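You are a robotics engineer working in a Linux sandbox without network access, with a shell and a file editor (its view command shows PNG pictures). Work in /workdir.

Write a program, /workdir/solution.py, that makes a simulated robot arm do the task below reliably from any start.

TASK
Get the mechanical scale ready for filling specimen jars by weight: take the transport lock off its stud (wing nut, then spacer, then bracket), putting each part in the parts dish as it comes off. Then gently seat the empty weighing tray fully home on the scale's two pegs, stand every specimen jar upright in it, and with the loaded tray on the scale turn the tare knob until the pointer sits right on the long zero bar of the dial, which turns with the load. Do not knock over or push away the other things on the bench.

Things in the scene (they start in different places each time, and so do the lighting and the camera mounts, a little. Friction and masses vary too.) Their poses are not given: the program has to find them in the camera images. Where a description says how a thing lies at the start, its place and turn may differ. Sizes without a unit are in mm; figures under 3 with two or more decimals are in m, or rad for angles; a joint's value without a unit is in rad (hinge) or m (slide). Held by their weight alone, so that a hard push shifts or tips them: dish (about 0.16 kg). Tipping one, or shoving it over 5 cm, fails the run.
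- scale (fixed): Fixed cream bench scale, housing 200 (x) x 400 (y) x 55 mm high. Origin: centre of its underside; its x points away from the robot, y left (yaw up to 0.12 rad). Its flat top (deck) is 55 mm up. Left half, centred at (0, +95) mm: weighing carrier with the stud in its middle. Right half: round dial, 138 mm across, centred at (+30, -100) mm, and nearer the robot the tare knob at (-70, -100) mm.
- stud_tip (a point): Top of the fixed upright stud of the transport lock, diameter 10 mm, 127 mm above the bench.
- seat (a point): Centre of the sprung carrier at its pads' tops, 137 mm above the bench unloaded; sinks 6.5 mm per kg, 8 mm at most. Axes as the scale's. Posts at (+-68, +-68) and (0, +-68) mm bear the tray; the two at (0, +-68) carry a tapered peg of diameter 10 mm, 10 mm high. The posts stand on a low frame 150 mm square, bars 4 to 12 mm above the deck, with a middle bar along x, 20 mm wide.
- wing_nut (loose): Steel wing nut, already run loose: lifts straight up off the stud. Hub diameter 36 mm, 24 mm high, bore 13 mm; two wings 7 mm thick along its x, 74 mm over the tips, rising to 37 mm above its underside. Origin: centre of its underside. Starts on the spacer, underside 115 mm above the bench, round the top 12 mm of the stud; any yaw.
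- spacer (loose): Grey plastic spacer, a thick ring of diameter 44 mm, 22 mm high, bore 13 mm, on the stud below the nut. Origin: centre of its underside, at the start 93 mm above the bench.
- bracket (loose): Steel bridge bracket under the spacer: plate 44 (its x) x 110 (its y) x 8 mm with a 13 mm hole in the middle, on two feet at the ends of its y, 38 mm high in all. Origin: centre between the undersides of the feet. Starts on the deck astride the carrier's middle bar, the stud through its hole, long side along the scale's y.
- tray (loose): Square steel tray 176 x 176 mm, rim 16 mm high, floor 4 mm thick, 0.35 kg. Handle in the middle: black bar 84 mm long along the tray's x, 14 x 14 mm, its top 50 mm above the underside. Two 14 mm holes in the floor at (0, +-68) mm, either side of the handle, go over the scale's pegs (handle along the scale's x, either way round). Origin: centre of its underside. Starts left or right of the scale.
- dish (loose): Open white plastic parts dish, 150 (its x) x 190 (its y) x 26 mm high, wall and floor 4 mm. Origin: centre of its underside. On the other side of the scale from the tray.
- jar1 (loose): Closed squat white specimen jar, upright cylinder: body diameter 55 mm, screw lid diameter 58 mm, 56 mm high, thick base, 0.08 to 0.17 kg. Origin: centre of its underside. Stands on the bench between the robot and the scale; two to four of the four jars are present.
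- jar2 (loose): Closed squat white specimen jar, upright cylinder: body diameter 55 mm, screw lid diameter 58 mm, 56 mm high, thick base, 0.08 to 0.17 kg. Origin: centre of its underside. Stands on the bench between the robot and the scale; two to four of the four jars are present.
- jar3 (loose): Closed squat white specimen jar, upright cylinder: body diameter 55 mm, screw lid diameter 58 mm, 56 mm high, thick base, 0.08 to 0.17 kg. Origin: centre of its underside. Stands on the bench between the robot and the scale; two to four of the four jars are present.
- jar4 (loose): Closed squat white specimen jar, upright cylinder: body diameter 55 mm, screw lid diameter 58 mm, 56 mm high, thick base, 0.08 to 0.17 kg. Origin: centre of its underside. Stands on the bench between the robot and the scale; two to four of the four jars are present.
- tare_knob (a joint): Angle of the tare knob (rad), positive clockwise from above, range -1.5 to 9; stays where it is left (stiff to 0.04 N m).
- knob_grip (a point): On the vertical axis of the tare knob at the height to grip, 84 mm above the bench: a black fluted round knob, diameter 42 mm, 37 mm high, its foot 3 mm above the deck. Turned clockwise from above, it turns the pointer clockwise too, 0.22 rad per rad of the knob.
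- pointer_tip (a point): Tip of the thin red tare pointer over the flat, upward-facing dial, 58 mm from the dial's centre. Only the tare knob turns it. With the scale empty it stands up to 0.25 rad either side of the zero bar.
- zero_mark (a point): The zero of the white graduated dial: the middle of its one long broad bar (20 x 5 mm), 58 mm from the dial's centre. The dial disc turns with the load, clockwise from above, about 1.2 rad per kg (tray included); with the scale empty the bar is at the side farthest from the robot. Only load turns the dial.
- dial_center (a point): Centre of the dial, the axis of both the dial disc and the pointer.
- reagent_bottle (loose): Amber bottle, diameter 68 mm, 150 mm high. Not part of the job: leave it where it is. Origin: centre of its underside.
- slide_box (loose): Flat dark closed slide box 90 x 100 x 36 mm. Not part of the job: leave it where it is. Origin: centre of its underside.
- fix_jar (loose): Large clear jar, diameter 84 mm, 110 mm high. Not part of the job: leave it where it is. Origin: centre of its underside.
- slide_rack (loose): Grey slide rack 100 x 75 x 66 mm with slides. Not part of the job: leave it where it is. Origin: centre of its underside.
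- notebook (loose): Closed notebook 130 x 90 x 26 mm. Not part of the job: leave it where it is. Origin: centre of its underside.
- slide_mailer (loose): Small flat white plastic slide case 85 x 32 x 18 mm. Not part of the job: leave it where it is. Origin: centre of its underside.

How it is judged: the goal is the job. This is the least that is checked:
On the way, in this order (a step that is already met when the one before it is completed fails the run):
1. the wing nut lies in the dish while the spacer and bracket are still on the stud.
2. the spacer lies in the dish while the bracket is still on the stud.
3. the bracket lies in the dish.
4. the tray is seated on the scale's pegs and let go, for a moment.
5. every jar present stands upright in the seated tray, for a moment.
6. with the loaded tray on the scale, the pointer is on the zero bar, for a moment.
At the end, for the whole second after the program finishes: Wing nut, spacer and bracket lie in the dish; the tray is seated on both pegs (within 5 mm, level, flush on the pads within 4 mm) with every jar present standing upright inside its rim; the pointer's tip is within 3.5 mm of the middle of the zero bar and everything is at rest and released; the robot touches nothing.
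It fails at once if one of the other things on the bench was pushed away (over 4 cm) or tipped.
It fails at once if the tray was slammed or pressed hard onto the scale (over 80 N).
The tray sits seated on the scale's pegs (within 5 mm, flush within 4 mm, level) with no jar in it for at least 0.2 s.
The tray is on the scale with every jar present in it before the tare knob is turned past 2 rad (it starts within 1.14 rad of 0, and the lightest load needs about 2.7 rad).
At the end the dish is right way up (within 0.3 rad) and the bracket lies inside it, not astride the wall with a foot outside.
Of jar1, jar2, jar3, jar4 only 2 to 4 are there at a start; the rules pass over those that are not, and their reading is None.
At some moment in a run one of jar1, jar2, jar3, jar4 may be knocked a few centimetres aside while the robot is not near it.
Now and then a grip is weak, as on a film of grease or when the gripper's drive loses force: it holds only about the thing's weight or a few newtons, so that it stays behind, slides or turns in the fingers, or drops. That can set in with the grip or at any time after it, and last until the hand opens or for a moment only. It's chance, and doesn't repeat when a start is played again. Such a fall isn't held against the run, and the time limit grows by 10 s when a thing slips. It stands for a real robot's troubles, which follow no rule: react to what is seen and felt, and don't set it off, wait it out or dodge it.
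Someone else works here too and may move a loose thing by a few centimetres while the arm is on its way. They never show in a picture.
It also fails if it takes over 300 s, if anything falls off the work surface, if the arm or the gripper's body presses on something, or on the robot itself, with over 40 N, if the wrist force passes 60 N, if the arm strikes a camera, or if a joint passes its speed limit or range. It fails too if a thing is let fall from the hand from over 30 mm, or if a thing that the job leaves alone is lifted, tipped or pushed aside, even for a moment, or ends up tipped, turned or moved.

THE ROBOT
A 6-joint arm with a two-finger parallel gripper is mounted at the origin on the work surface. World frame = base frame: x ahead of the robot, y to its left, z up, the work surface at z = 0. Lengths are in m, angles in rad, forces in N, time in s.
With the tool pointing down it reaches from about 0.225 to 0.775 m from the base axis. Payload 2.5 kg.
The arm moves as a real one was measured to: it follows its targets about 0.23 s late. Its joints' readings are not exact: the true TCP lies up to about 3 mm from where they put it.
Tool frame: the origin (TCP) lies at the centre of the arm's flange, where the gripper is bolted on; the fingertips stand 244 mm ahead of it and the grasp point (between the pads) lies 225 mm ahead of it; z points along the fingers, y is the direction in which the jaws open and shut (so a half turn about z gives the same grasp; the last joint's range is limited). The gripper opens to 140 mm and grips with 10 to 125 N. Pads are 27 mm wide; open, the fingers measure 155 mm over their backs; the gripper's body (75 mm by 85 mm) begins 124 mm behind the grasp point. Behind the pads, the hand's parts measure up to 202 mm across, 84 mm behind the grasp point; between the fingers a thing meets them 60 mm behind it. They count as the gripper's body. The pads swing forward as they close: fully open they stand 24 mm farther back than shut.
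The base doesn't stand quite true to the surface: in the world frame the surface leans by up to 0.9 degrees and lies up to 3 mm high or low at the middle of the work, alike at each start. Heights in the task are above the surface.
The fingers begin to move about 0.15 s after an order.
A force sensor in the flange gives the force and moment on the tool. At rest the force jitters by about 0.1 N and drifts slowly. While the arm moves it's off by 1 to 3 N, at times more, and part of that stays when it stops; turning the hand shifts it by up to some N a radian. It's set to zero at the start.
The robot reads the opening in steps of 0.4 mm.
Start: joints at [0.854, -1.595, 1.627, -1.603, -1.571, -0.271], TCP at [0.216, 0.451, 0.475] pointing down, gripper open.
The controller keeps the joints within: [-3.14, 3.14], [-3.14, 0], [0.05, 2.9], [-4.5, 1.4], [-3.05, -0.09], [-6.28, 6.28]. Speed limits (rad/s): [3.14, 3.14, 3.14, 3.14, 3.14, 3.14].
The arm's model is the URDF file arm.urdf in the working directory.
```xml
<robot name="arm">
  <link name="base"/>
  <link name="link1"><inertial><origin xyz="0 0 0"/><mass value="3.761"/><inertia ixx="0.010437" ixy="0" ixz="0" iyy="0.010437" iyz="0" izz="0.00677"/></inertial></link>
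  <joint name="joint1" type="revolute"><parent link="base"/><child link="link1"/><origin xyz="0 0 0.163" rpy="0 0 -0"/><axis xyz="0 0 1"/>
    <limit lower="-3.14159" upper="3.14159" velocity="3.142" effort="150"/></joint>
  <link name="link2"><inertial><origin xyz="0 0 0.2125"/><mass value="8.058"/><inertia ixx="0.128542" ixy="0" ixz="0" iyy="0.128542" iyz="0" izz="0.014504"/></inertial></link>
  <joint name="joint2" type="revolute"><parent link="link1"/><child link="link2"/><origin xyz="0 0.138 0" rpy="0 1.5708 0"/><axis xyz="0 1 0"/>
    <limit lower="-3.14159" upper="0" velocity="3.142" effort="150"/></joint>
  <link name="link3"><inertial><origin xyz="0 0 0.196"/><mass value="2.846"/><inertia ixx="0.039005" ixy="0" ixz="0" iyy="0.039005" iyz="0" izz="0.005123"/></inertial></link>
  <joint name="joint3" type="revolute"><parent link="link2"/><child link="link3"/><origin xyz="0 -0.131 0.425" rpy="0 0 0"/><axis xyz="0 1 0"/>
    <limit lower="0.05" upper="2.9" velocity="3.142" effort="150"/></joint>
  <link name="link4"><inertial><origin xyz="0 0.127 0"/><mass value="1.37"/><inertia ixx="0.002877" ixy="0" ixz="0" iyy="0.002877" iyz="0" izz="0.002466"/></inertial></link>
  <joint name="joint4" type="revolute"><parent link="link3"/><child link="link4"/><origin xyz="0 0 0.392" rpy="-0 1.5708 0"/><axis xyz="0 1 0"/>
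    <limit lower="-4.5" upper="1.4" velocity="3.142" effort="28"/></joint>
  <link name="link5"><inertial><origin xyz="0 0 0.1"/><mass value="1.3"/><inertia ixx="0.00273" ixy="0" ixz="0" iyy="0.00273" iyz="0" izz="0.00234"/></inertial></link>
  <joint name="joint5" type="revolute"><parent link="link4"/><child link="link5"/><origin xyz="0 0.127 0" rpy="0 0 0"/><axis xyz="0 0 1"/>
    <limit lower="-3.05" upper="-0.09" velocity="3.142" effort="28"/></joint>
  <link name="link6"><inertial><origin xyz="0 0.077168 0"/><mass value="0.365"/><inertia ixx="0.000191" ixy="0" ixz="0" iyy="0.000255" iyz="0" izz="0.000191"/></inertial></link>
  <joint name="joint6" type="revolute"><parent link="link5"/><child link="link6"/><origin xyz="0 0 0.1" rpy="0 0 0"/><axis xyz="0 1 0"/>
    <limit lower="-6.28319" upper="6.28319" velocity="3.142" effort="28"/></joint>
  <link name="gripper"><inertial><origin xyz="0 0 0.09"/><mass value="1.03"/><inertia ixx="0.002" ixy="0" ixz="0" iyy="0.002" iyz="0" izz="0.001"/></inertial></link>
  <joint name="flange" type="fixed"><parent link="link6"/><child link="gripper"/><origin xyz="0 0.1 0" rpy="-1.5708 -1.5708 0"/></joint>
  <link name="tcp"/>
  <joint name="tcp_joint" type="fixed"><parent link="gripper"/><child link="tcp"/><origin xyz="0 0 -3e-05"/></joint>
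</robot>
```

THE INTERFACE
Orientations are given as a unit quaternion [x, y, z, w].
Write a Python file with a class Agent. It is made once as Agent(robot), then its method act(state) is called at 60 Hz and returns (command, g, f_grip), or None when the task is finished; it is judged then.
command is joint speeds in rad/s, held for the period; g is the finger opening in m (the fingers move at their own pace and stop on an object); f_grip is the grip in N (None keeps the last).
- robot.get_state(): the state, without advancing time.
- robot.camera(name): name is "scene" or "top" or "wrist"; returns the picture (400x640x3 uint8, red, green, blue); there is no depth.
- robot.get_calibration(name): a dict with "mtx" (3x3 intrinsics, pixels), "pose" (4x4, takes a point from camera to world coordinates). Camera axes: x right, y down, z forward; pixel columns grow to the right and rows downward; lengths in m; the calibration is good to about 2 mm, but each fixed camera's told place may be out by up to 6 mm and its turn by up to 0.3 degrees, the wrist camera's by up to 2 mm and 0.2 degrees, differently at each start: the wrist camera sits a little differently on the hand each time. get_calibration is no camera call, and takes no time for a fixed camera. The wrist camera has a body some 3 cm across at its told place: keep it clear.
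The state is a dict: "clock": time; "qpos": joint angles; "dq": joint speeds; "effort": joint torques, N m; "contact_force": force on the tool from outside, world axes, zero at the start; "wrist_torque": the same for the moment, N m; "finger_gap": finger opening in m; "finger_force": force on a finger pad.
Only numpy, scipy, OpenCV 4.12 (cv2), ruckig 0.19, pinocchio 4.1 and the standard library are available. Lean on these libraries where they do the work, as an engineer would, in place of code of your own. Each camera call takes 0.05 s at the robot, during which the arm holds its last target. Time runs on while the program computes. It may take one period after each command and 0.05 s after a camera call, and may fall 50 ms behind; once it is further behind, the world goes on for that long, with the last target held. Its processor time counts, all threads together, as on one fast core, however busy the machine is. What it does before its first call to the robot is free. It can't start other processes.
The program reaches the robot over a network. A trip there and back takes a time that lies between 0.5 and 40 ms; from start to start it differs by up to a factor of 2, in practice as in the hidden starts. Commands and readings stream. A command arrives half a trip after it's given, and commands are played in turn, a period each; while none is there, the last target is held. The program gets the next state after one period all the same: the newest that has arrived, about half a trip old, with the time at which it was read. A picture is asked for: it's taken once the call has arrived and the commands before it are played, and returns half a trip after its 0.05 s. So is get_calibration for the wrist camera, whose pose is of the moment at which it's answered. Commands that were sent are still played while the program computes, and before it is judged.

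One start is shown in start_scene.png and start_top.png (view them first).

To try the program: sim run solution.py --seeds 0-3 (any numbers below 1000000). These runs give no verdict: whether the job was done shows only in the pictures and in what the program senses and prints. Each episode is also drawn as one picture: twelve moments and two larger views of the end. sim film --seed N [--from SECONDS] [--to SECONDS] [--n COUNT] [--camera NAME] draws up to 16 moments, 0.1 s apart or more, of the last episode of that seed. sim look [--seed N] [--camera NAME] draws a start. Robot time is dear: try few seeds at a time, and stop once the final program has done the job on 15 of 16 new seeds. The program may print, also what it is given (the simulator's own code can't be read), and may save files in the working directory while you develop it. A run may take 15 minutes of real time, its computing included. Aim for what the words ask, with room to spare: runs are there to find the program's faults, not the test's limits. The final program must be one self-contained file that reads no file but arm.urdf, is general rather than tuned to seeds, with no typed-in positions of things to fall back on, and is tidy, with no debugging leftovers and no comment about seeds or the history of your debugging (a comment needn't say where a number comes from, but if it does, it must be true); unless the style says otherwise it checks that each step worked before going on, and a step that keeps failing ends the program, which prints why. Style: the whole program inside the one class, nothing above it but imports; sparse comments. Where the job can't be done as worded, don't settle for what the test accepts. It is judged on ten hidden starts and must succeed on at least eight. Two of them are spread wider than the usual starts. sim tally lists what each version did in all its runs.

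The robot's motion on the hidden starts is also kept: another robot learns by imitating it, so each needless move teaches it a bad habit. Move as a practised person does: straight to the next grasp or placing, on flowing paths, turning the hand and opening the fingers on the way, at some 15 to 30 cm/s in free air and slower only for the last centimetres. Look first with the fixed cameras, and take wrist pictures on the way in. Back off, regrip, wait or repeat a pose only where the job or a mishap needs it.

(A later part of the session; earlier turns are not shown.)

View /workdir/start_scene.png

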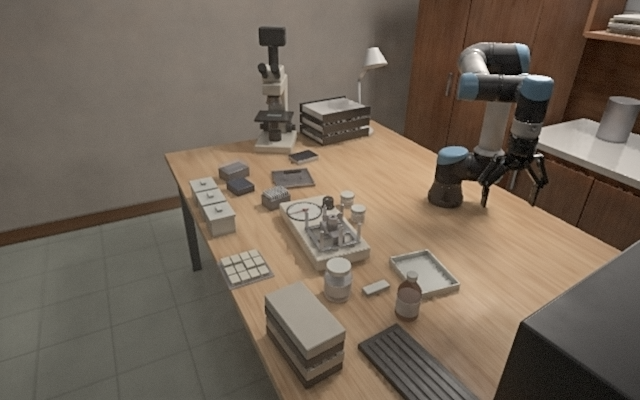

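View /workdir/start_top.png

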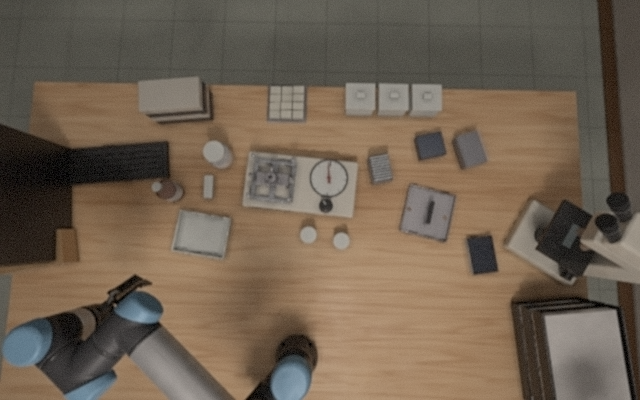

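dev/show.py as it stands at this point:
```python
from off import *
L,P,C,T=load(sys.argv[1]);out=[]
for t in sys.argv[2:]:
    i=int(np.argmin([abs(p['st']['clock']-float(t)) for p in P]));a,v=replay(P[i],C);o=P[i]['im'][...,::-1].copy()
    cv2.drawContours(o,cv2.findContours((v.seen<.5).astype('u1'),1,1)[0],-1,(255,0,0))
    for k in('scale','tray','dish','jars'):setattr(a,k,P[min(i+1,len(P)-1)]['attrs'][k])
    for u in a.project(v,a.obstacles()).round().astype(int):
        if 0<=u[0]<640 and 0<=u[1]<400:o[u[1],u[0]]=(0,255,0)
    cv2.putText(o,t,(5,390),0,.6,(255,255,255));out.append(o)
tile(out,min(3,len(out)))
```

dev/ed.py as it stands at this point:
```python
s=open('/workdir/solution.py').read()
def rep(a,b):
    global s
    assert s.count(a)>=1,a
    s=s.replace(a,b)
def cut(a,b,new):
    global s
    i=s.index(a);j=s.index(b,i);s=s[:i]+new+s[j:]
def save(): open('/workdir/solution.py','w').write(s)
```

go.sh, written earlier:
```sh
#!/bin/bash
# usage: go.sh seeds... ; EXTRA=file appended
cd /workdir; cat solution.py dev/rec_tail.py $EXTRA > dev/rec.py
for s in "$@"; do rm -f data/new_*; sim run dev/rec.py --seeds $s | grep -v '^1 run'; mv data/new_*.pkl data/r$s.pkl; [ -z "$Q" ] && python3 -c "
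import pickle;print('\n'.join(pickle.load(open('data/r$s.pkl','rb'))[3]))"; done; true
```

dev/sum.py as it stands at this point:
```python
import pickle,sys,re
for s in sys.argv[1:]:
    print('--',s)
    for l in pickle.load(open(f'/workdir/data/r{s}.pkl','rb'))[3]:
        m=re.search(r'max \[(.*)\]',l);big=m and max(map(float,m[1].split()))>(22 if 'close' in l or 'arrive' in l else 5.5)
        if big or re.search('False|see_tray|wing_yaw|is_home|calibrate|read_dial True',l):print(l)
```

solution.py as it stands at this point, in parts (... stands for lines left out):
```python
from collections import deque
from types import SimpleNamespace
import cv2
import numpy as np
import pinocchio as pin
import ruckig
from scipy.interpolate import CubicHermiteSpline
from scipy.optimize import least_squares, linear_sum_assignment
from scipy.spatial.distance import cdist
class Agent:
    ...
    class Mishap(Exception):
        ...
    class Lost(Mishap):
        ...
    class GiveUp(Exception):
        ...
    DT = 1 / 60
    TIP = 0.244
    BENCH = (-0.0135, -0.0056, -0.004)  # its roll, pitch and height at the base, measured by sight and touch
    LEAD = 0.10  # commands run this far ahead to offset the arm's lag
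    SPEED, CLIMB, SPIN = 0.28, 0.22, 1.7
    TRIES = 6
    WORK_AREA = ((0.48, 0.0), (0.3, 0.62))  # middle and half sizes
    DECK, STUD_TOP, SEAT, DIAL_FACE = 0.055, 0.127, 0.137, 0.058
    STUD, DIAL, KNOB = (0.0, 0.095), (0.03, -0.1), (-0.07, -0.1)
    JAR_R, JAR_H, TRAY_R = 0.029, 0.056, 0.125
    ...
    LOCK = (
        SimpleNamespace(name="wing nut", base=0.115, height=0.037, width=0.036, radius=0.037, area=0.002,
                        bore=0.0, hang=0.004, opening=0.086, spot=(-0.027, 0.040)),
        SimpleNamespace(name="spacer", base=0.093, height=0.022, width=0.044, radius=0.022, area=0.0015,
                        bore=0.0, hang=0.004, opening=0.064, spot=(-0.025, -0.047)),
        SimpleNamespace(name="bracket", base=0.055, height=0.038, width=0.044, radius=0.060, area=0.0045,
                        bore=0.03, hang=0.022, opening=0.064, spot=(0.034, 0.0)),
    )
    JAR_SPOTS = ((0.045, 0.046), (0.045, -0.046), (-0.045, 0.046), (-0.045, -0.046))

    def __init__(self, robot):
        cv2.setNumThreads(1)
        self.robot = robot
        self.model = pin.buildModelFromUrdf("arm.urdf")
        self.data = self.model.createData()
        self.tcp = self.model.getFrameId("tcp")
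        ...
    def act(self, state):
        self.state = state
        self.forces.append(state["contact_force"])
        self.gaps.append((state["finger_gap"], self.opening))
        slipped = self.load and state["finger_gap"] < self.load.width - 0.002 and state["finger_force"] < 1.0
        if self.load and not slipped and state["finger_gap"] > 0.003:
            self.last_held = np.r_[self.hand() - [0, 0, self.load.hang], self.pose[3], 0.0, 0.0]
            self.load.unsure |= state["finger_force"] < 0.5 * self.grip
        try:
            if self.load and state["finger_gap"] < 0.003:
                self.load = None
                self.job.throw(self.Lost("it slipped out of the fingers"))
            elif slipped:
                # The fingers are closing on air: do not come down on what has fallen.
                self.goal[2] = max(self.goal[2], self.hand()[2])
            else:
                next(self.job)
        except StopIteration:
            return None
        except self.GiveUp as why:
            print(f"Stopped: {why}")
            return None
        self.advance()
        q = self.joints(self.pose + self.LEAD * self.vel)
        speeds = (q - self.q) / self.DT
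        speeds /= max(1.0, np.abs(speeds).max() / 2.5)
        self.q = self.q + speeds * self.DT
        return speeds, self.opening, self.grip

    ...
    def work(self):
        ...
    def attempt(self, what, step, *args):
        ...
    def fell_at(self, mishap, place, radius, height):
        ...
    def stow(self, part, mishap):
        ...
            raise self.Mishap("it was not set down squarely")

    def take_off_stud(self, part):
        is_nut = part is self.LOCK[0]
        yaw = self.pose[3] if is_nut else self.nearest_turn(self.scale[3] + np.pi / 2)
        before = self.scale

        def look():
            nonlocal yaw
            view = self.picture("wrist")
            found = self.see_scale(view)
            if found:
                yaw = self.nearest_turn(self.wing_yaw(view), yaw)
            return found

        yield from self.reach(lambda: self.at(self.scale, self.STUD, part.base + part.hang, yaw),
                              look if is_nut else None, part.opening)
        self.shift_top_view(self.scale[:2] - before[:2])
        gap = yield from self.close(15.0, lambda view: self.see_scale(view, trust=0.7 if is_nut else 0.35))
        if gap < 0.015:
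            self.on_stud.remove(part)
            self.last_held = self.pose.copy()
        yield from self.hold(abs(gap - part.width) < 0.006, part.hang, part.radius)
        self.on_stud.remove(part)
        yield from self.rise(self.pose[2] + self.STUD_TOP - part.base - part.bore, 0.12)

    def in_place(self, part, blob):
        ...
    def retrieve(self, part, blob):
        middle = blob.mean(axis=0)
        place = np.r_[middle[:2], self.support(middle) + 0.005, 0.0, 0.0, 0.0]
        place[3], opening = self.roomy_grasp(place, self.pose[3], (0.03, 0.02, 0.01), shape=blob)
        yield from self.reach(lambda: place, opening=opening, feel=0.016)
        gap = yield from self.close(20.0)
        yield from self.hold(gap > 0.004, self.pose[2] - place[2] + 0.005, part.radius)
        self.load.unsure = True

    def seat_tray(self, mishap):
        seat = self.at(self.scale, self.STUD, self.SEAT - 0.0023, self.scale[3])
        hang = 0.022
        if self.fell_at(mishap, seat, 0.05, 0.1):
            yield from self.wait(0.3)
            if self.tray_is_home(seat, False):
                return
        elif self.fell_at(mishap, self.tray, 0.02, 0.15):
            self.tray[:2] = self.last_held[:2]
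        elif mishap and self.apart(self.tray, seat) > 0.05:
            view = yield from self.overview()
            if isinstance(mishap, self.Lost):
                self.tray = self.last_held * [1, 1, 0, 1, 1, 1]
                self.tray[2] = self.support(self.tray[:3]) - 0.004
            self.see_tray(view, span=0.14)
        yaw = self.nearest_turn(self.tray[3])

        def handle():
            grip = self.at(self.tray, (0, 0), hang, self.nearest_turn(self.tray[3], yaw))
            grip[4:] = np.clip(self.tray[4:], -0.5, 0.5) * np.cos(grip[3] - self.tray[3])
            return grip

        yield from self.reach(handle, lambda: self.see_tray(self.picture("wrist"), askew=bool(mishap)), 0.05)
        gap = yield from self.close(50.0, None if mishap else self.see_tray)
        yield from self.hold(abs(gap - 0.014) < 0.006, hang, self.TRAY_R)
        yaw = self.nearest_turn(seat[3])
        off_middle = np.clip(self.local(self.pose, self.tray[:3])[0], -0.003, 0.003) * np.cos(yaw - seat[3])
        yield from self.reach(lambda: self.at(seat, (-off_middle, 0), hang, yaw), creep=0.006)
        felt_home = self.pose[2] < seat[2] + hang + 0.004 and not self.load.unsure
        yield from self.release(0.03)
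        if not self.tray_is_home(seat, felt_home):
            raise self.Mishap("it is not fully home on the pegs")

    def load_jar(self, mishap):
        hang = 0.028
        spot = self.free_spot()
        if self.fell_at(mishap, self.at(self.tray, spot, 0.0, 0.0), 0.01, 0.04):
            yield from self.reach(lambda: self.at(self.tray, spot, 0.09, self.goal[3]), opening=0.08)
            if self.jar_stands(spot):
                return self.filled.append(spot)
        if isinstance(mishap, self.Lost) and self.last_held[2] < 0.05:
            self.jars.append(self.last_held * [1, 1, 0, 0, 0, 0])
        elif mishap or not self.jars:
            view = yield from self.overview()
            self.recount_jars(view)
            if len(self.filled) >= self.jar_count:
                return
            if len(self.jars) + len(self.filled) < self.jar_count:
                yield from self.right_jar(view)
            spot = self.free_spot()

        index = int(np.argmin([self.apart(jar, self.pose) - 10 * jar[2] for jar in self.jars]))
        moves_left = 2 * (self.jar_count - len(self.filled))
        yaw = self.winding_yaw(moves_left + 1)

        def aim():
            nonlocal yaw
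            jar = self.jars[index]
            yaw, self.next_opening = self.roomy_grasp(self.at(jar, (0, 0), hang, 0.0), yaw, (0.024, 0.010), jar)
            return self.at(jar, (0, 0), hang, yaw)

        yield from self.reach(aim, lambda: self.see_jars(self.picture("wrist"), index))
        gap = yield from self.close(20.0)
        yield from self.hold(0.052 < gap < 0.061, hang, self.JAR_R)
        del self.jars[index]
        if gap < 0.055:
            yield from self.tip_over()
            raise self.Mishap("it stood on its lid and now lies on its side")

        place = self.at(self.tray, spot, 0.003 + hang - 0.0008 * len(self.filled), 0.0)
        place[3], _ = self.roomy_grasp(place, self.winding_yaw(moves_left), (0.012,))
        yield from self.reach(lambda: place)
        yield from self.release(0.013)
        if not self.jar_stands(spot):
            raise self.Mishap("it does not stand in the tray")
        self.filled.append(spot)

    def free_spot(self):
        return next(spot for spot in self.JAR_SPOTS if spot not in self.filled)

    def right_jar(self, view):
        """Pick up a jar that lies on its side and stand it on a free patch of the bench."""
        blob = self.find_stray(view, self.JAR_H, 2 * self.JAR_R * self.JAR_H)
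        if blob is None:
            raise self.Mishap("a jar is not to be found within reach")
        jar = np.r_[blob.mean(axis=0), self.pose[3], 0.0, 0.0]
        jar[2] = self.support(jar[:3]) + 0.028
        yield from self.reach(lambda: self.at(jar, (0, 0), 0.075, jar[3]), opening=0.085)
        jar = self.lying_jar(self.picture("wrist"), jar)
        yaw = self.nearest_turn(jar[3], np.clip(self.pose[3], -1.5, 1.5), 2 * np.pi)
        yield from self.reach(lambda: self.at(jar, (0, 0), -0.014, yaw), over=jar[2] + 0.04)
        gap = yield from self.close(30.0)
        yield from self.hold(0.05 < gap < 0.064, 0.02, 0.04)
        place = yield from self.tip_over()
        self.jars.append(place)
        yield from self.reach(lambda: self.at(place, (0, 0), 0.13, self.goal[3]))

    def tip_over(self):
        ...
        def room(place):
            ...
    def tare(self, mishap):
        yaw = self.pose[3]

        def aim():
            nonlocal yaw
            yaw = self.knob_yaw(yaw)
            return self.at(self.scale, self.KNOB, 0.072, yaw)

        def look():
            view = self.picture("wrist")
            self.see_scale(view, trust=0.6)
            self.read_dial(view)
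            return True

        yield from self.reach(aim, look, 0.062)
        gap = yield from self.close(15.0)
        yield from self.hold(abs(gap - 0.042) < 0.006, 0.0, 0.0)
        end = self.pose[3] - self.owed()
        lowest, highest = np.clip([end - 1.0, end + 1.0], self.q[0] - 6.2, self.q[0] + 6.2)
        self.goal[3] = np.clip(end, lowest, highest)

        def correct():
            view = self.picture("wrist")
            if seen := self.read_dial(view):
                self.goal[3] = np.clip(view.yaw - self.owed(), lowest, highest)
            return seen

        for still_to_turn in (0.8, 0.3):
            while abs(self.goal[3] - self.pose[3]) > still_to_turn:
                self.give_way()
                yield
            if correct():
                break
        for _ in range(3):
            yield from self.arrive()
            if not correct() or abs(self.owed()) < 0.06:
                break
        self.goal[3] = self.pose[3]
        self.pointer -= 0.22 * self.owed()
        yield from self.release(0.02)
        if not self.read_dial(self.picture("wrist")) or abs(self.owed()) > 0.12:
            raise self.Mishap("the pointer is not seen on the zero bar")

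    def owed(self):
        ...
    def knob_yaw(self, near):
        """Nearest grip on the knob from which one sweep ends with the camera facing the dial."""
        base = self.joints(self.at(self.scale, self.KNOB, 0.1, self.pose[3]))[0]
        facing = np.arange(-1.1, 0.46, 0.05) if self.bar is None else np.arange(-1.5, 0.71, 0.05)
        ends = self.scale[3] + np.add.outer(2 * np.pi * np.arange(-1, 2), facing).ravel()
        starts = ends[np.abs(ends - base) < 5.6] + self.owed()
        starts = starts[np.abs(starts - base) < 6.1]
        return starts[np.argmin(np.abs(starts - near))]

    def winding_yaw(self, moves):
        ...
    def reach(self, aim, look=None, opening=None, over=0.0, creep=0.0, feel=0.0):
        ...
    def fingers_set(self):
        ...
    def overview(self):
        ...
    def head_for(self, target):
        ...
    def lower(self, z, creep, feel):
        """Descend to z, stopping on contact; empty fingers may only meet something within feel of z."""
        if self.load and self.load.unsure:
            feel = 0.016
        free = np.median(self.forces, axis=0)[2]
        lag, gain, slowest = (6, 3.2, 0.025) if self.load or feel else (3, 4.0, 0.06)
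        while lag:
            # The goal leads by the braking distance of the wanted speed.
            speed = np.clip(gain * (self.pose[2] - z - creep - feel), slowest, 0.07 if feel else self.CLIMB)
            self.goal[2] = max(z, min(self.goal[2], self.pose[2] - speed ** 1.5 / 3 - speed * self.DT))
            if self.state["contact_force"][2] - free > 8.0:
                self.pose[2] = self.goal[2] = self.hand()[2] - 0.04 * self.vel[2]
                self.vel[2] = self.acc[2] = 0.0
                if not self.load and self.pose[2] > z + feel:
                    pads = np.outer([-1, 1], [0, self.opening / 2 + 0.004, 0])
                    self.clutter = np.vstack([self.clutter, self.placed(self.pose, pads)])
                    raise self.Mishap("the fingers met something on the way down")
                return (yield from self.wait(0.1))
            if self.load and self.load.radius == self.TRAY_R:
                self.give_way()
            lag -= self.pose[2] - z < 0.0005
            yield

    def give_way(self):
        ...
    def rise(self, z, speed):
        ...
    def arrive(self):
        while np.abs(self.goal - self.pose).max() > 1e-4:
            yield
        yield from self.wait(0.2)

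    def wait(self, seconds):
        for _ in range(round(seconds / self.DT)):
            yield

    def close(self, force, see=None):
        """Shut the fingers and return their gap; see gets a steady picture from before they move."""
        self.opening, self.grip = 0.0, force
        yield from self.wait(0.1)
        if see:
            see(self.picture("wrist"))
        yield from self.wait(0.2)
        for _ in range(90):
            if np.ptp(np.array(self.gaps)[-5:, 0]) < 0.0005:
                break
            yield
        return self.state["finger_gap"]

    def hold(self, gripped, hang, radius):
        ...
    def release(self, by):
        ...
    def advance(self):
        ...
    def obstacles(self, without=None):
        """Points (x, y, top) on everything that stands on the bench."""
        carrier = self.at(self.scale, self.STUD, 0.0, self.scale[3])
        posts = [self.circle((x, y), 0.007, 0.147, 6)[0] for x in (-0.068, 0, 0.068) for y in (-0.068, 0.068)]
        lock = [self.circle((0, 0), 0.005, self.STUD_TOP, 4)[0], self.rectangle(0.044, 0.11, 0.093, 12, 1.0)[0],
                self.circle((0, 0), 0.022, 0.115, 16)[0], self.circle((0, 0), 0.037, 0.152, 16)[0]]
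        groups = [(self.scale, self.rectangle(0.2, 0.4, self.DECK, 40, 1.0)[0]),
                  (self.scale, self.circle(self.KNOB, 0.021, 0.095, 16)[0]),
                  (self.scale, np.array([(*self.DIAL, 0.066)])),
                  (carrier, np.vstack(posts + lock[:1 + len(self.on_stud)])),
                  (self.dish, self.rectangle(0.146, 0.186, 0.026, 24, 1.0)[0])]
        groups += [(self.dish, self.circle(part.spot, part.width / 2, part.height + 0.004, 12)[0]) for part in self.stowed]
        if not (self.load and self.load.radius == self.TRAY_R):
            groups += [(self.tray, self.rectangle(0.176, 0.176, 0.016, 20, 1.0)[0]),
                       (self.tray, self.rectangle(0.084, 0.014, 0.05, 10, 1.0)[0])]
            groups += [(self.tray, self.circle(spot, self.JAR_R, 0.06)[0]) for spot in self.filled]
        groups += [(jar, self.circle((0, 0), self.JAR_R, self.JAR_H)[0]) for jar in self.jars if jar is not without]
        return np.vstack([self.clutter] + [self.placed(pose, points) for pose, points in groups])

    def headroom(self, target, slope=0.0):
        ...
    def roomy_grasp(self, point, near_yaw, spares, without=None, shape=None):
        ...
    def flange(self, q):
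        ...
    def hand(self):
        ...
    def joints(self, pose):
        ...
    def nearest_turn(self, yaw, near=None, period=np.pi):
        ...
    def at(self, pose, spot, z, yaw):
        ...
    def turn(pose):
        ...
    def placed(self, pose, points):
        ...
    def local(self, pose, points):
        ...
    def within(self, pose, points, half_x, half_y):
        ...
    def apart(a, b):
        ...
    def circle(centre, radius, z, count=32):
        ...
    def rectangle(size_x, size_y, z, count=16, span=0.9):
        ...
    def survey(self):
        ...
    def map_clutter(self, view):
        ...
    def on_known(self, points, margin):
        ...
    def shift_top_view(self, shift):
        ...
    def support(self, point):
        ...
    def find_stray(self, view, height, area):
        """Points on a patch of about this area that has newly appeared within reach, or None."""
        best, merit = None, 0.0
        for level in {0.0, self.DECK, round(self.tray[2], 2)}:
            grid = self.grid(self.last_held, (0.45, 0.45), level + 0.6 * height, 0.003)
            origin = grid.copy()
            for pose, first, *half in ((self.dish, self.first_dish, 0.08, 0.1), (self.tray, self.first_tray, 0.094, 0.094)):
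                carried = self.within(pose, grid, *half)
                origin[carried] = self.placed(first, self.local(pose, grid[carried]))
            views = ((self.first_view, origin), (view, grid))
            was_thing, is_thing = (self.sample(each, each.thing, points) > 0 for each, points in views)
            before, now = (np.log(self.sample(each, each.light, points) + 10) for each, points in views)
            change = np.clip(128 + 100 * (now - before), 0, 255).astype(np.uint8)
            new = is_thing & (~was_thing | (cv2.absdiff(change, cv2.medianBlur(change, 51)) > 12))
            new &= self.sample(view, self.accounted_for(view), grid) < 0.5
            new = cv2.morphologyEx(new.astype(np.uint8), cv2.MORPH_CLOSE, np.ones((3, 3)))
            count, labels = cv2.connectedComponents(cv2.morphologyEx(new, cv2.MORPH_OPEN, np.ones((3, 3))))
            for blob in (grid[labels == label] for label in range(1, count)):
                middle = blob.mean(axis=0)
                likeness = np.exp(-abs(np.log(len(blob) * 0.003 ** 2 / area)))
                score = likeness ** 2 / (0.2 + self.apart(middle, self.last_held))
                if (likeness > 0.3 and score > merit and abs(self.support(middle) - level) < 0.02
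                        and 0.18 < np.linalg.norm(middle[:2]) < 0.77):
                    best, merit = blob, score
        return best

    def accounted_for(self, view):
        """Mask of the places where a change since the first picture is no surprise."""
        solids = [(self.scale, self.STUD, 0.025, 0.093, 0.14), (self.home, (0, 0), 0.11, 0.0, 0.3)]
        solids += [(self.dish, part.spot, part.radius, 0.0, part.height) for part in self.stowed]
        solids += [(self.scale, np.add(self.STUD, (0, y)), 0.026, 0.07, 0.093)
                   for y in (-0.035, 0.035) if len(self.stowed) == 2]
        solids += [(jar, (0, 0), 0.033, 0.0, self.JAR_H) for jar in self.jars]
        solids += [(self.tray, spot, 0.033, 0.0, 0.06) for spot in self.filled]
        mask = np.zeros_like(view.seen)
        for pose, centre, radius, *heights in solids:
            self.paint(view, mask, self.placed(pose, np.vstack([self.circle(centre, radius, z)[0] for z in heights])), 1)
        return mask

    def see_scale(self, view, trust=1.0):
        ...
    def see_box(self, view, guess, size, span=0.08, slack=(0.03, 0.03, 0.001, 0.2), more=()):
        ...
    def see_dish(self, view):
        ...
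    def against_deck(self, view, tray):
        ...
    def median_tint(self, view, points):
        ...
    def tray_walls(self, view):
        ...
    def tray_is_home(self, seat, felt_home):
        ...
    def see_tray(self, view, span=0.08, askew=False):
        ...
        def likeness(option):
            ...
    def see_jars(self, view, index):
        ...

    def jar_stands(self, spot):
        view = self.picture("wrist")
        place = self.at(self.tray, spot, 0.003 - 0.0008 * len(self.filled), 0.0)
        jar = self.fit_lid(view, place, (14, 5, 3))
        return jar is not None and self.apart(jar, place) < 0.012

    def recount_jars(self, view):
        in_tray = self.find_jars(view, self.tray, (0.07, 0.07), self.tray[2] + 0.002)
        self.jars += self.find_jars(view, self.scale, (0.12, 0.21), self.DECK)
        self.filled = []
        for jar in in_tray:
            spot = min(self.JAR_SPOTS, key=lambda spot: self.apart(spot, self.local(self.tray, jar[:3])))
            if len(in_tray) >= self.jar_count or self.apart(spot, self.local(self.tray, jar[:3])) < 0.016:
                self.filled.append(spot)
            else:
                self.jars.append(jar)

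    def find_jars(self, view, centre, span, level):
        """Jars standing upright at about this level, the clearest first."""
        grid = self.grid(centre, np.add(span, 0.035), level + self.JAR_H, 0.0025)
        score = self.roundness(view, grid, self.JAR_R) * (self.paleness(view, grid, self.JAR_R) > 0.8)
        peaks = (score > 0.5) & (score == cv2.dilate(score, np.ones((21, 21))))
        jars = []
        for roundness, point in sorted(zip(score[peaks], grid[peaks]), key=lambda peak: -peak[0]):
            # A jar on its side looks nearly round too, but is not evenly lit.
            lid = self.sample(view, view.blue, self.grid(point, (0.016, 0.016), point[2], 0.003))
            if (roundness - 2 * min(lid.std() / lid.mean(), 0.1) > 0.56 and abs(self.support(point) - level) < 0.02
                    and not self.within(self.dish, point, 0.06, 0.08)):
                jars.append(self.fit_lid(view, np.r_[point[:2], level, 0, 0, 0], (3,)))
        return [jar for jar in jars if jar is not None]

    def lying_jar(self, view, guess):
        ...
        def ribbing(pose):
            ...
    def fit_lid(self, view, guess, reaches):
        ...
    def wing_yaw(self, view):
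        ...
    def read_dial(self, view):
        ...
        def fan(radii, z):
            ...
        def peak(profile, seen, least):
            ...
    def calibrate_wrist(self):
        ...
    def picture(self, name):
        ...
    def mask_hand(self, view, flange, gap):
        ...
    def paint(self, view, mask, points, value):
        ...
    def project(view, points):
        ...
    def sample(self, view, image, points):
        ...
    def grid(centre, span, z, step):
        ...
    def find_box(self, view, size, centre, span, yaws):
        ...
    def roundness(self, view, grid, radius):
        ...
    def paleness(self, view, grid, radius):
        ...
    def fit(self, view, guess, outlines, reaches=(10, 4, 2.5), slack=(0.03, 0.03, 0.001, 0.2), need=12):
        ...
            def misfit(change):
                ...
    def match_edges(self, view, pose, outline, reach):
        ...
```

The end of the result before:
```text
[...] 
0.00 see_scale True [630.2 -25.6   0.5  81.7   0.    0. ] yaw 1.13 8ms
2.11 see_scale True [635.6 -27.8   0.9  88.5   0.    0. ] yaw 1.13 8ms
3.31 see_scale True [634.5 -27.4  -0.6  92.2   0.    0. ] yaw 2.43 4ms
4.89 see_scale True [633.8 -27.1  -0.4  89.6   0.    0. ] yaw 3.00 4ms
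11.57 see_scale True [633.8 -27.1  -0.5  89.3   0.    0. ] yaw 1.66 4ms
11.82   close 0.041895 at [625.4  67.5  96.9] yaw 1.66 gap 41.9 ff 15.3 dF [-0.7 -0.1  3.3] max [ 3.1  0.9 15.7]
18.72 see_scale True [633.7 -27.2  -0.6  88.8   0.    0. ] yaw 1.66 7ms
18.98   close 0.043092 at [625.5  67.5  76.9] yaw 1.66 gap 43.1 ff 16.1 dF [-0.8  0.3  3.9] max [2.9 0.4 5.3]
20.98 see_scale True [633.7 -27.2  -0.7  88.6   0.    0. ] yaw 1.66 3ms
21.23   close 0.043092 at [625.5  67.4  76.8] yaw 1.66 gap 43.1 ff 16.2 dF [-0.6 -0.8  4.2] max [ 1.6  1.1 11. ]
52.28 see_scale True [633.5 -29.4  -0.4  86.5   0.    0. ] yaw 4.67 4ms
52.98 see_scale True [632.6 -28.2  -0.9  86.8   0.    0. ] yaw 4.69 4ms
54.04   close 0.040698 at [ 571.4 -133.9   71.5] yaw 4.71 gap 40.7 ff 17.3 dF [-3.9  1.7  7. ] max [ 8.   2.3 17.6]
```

```bash
cd /workdir; python3 dev/show.py 3 38.22 47.34 48.55 53.93 55.52 61.39; python3 -c "
import pickle
for s in (21,43):print('\n'.join(l for l in pickle.load(open(f'data/r{s}.pkl','rb'))[3] if 'jar' in l),'\n')
import cv2,numpy as np
cv2.imwrite('data/m2.png',np.hstack([cv2.resize(cv2.imread(f'pics/film_{k}.png')[800:960,760:920],None,fx=4,fy=4,interpolation=2) for k in ('7_3','17_21','20_43')]))"
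```

View /workdir/data/m2.png

```text
34.76 see_jars True [ 480.  -230.9    0. ] [445.6 -56.8   0. ] [486.1 235.1  -0. ] [425.7  81.1   0. ] 8ms
35.39 see_jars True [ 480.  -230.9    0. ] [445.6 -56.8   0. ] [486.4 236.5  -0.1] [428.1  81.2   0. ] 12ms
39.83 jar_stands True [696.8 142.4 137.3   0.    0.    0. ] 9ms
41.01 see_jars True [ 480.  -230.9    0. ] [445.6 -56.8   0. ] [427.1  79.5  -0.1] 12ms
41.86 see_jars True [ 480.  -230.9    0. ] [447.8 -56.4  -0.2] [426.6  80.2  -0.2] 8ms
46.12 jar_stands True [687.9  51.5 136.4   0.    0.    0. ] 8ms
47.27 see_jars True [ 480.  -230.9    0. ] [447.6 -58.1  -0.1] 10ms
48.12 see_jars True [ 480.  -230.9    0. ] [446.4 -57.7  -0.1] 8ms
52.30 jar_stands True [607.2 151.  135.8   0.    0.    0. ] 10ms
53.95 see_jars True [ 525.7 -249.7    0. ] 7ms
54.55 see_jars True [ 524.5 -250.5   -0.2] 4ms
58.73 jar_stands True [598.1  59.8 134.8   0.    0.    0. ] 10ms 

33.38 see_jars True [ 467.8 -137.4    0.2] [449.  184.1   0. ] [464.6 -28.1   0. ] 8ms
33.98 see_jars True [ 469.1 -135.6   -0. ] [449.  184.1   0. ] [465.5 -26.9  -0. ] 8ms
38.56 jar_stands True [667.8 117.8 136.8   0.    0.    0. ] 10ms
39.59 see_jars True [ 469.1 -135.6   -0. ] [447.4 185.2  -0.1] 8ms
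40.26 see_jars True [ 469.1 -135.6   -0. ] [448.3 185.2  -0.1] 4ms
44.81 jar_stands True [674.3  25.6 136.4   0.    0.    0. ] 11ms
45.97 see_jars True [ 511.  -150.4    0. ] 8ms
46.73 see_jars True [ 512.5 -150.4   -0.1] 8ms
51.20 jar_stands True [576.5 108.9 135.5   0.    0.    0. ] 14ms
```

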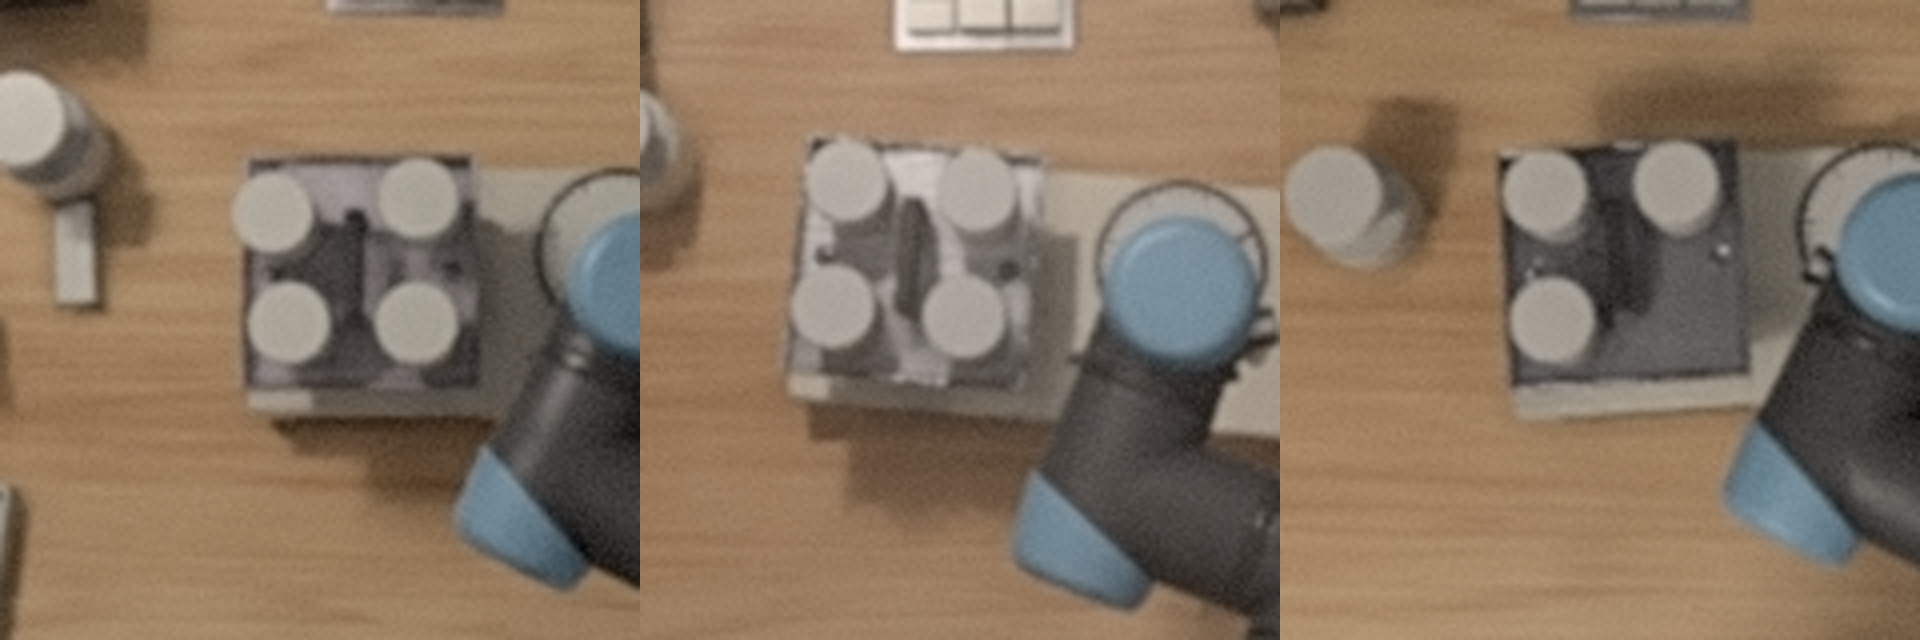

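```bash
cd /workdir/dev; python3 - <<'E'
from ed import *
cut('        slipped = self.load and',"        try:\n            if self.load and state",'''        slipping = self.watch_grip()
''')
rep("elif slipped:","elif slipping:")
rep("                # The fingers are closing on air: do not come down on what has fallen.\n","                # Do not come down on what has fallen.\n")
rep('''    # The job
''','''    def watch_grip(self):
        """Note where the load was last held and whether the grip weakened; True while closing on air."""
        gap, force = self.state["finger_gap"], self.state["finger_force"]
        if not self.load or gap < 0.003:
            return False
        self.load.unsure |= force < 0.5 * self.grip
        if gap < min(self.load.width - 0.002, self.gaps[-4][0]) and force < 1.0:
            return True
        self.last_held = np.r_[self.hand() - [0, 0, self.load.hang], self.pose[3], 0.0, 0.0]
        return False

    # The job
''')
cut("    def close(self","        yield from self.wait(0.2)\n        for _",'''    def close(self, force, look=None):
        """Shut the fingers and return their gap; look() has a steady view before they start to move."""
        self.opening, self.grip = 0.0, force
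        yield from self.wait(0.1)
        if look:
            look()
''')
rep("self.close(15.0, lambda view: self.see_scale(view, trust=0.7 if is_nut else 0.35))",'self.close(12.0, lambda: self.see_scale(self.picture("wrist"), 0.7 if is_nut else 0.35))')
rep('''        yield from self.reach(handle, lambda: self.see_tray(self.picture("wrist"), askew=bool(mishap)), 0.05)
        gap = yield from self.close(50.0, None if mishap else self.see_tray)''','''        def look():
            return self.see_tray(self.picture("wrist"), askew=bool(mishap))

        yield from self.reach(handle, look, 0.05)
        gap = yield from self.close(50.0, look if self.tray[2] < 0.01 else None)''')
rep('''        gap = yield from self.close(20.0)
        yield from self.hold(0.052''','''        gap = yield from self.close(20.0, lambda: self.filled and self.see_loaded(self.picture("top")))
        yield from self.hold(0.052''')
rep('''        hang = 0.028
        spot = self.free_spot()
''','''        hang, spot = 0.028, self.free_spot()
''')
rep("            spot = self.free_spot()\n\n","\n")
rep("        place = self.at(self.tray, spot, 0.003 + hang","        spot = self.free_spot()\n        place = self.at(self.tray, spot, 0.003 + hang")
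rep("                return self.filled.append(spot)","                self.filled.append(spot)\n                return")
cut("    def free_spot","    def right_jar",'''    def free_spot(self):
        """A corner of the tray with room, farther out if a knocked jar crowds it."""
        spots = [(x, y) for x in (0.045, -0.045, 0.052, -0.052) for y in (0.046, -0.046)]
        return max(spots, key=lambda spot: min([0.08] + [self.apart(spot, taken) for taken in self.filled]))

''')
rep("    JAR_SPOTS = ((0.045, 0.046), (0.045, -0.046), (-0.045, 0.046), (-0.045, -0.046))\n","")
cut("    def recount_jars","    def find_jars",'''    def jars_in_tray(self, view):
        return self.find_jars(view, self.tray, (0.07, 0.07), self.tray[2] + 0.002)

    def see_loaded(self, view):
        """Follow jars that have been knocked aside within the tray."""
        for jar in self.jars_in_tray(view):
            spot = tuple(self.local(self.tray, jar[:3])[:2])
            moves = [self.apart(spot, taken) for taken in self.filled]
            if 0.005 < min(moves) < 0.06:
                self.filled[np.argmin(moves)] = spot

    def recount_jars(self, view):
        """Sort the jars on the scale into those well placed in the tray and those still to be moved."""
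        self.jars += self.find_jars(view, self.scale, (0.12, 0.21), self.DECK)
        in_tray, self.filled = self.jars_in_tray(view), []
        for jar in in_tray:
            spot = tuple(self.local(self.tray, jar[:3])[:2])
            if abs(spot[0]) > 0.015 or len(in_tray) >= self.jar_count:
                self.filled.append(spot)
            else:
                self.jars.append(jar)

''')
rep("                self.give_way()\n                yield\n            if correct","                yield\n            if correct")
rep("self.close(15.0)\n        yield from self.hold(abs(gap - 0.042)","self.close(12.0)\n        yield from self.hold(abs(gap - 0.042)")
rep('''        starts = starts[np.abs(starts - base) < 6.1]
        return starts[np.argmin(np.abs(starts - near))]''','''        overwound = np.abs(starts - base) > 6.1
        return np.clip(starts[np.argmin(np.abs(starts - near) + 20 * overwound)], base - 6.1, base + 6.1)''')
rep('''        groups += [(self.dish, self.circle(part.spot, part.width / 2, part.height + 0.004, 12)[0]) for part''','''        groups += [(self.dish, self.circle(part.spot, part.width / 2, part.height + 0.004)[0]) for part''')
rep('''        best, merit = None, 0.0
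''','''        best, merit = None, 0.0
        movable = ((self.dish, self.first_dish, 0.08, 0.1), (self.tray, self.first_tray, 0.094, 0.094))
''')
rep("in ((self.dish, self.first_dish, 0.08, 0.1), (self.tray, self.first_tray, 0.094, 0.094)):","in movable:")
rep('''            self.paint(view, mask, self.placed(pose, np.vstack([self.circle(centre, radius, z)[0] for z in heights])), 1)''','''            rims = np.vstack([self.circle(centre, radius, z)[0] for z in heights])
            self.paint(view, mask, self.placed(pose, rims), 1)''')
save()
E
cat > d3.py <<'E'

_w('jars_in_tray',lambda s,r:f'{len(r)==len(s.filled)} LOADED {len(r)}/{len(s.filled)} '+' '.join(str(s.local(s.tray,j[:3])[:2]*1e3) for j in r))
E
sed -i "s/'False|see_tray|wing_yaw|is_home|calibrate|read_dial True'/'LOADED|stands False|is_home'/" sum.py
cd ..; Q=1 EXTRA=dev/d3.py dev/go.sh 15 17 45 48; python3 dev/sum.py 15 17 45 48
```

```text
seed 15: ran (69.59 s, 0.42 s of it while the program computed)
  peaks (forces smoothed over 0.04 s; joint_speed as a share of its limit): {'wrist_N': 36.44, 'joint_speed': 0.54}; upsets: ['jar3 knocked at 37.6 s']
  printed:
    Mishap while moving the bracket to the dish: it slipped out of the fingers
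    Done: lock in the dish, tray seated and loaded, pointer on zero.
seed 15 drawn, picture: /workdir/pics/film_23_15.png
seed 17: ran (50.83 s, 0.33 s of it while the program computed)
  peaks (forces smoothed over 0.04 s; joint_speed as a share of its limit): {'wrist_N': 13.0, 'joint_speed': 0.54}
  printed:
    Done: lock in the dish, tray seated and loaded, pointer on zero.
seed 17 drawn, picture: /workdir/pics/film_24_17.png
seed 45: ran (55.56 s, 0.36 s of it while the program computed)
  peaks (forces smoothed over 0.04 s; joint_speed as a share of its limit): {'wrist_N': 14.56, 'joint_speed': 0.54}; upsets: ['jar1 knocked at 48.8 s']
  printed:
    Done: lock in the dish, tray seated and loaded, pointer on zero.
seed 45 drawn, picture: /workdir/pics/film_25_45.png
seed 48: ran (54.73 s, 0.31 s of it while the program computed)
  peaks (forces smoothed over 0.04 s; joint_speed as a share of its limit): {'wrist_N': 20.78, 'joint_speed': 0.55}; upsets: ['dish was moved 16 mm at 6.3 s']
  printed:
    Done: lock in the dish, tray seated and loaded, pointer on zero.
seed 48 drawn, picture: /workdir/pics/film_26_48.png
-- 15
19.39   rise None at [644.1 113.3 102.8] yaw 1.47 gap 8.4 ff 18.3 dF [  2.   -0.3 -39.8] max [ 2.   1.  39.8]
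25.03   lower None at [ 548.1 -333.1   29.6] yaw 1.56 gap 43.1 ff 15.8 dF [-3.9  5.4 24.3] max [ 6.   6.7 29.4]
33.25 tray_is_home True [ 644.3  112.4  132.3 -103.5    0.     0. ] 15ms
42.36 jars_in_tray True LOADED 1/1 [48.4 43.6] 4ms
49.93 jars_in_tray True LOADED 2/2 [ 47.2 -48.7] [48.  43.2] 4ms
56.71 jars_in_tray True LOADED 3/3 [ 47.1 -49.1] [-42.6  41.9] [47.5 43.2] 8ms
-- 17
31.55 tray_is_home True [642.9  74.3 132.8 -25.9   0.    0. ] 17ms
40.46 jars_in_tray True LOADED 1/1 [43.6 44.5] 4ms
-- 45
28.33 tray_is_home True [622.2  95.7 129.9  80.7   0.    0. ] 17ms
37.43 jars_in_tray True LOADED 1/1 [44.6 45.7] 4ms
43.71 jars_in_tray True LOADED 2/2 [ 44.9 -45.9] [43.9 45.4] 7ms
-- 48
9.00   lower None at [ 372.9 -360.4    9.6] yaw 1.65 gap 33.5 ff 17.9 dF [-2.4  4.4 21.6] max [ 3.4  6.8 24.6]
34.02 tray_is_home True [616.8 101.2 132.5  55.2   0.    0. ] 15ms
43.38 jars_in_tray True LOADED 1/1 [45.2 45.8] 6ms
```

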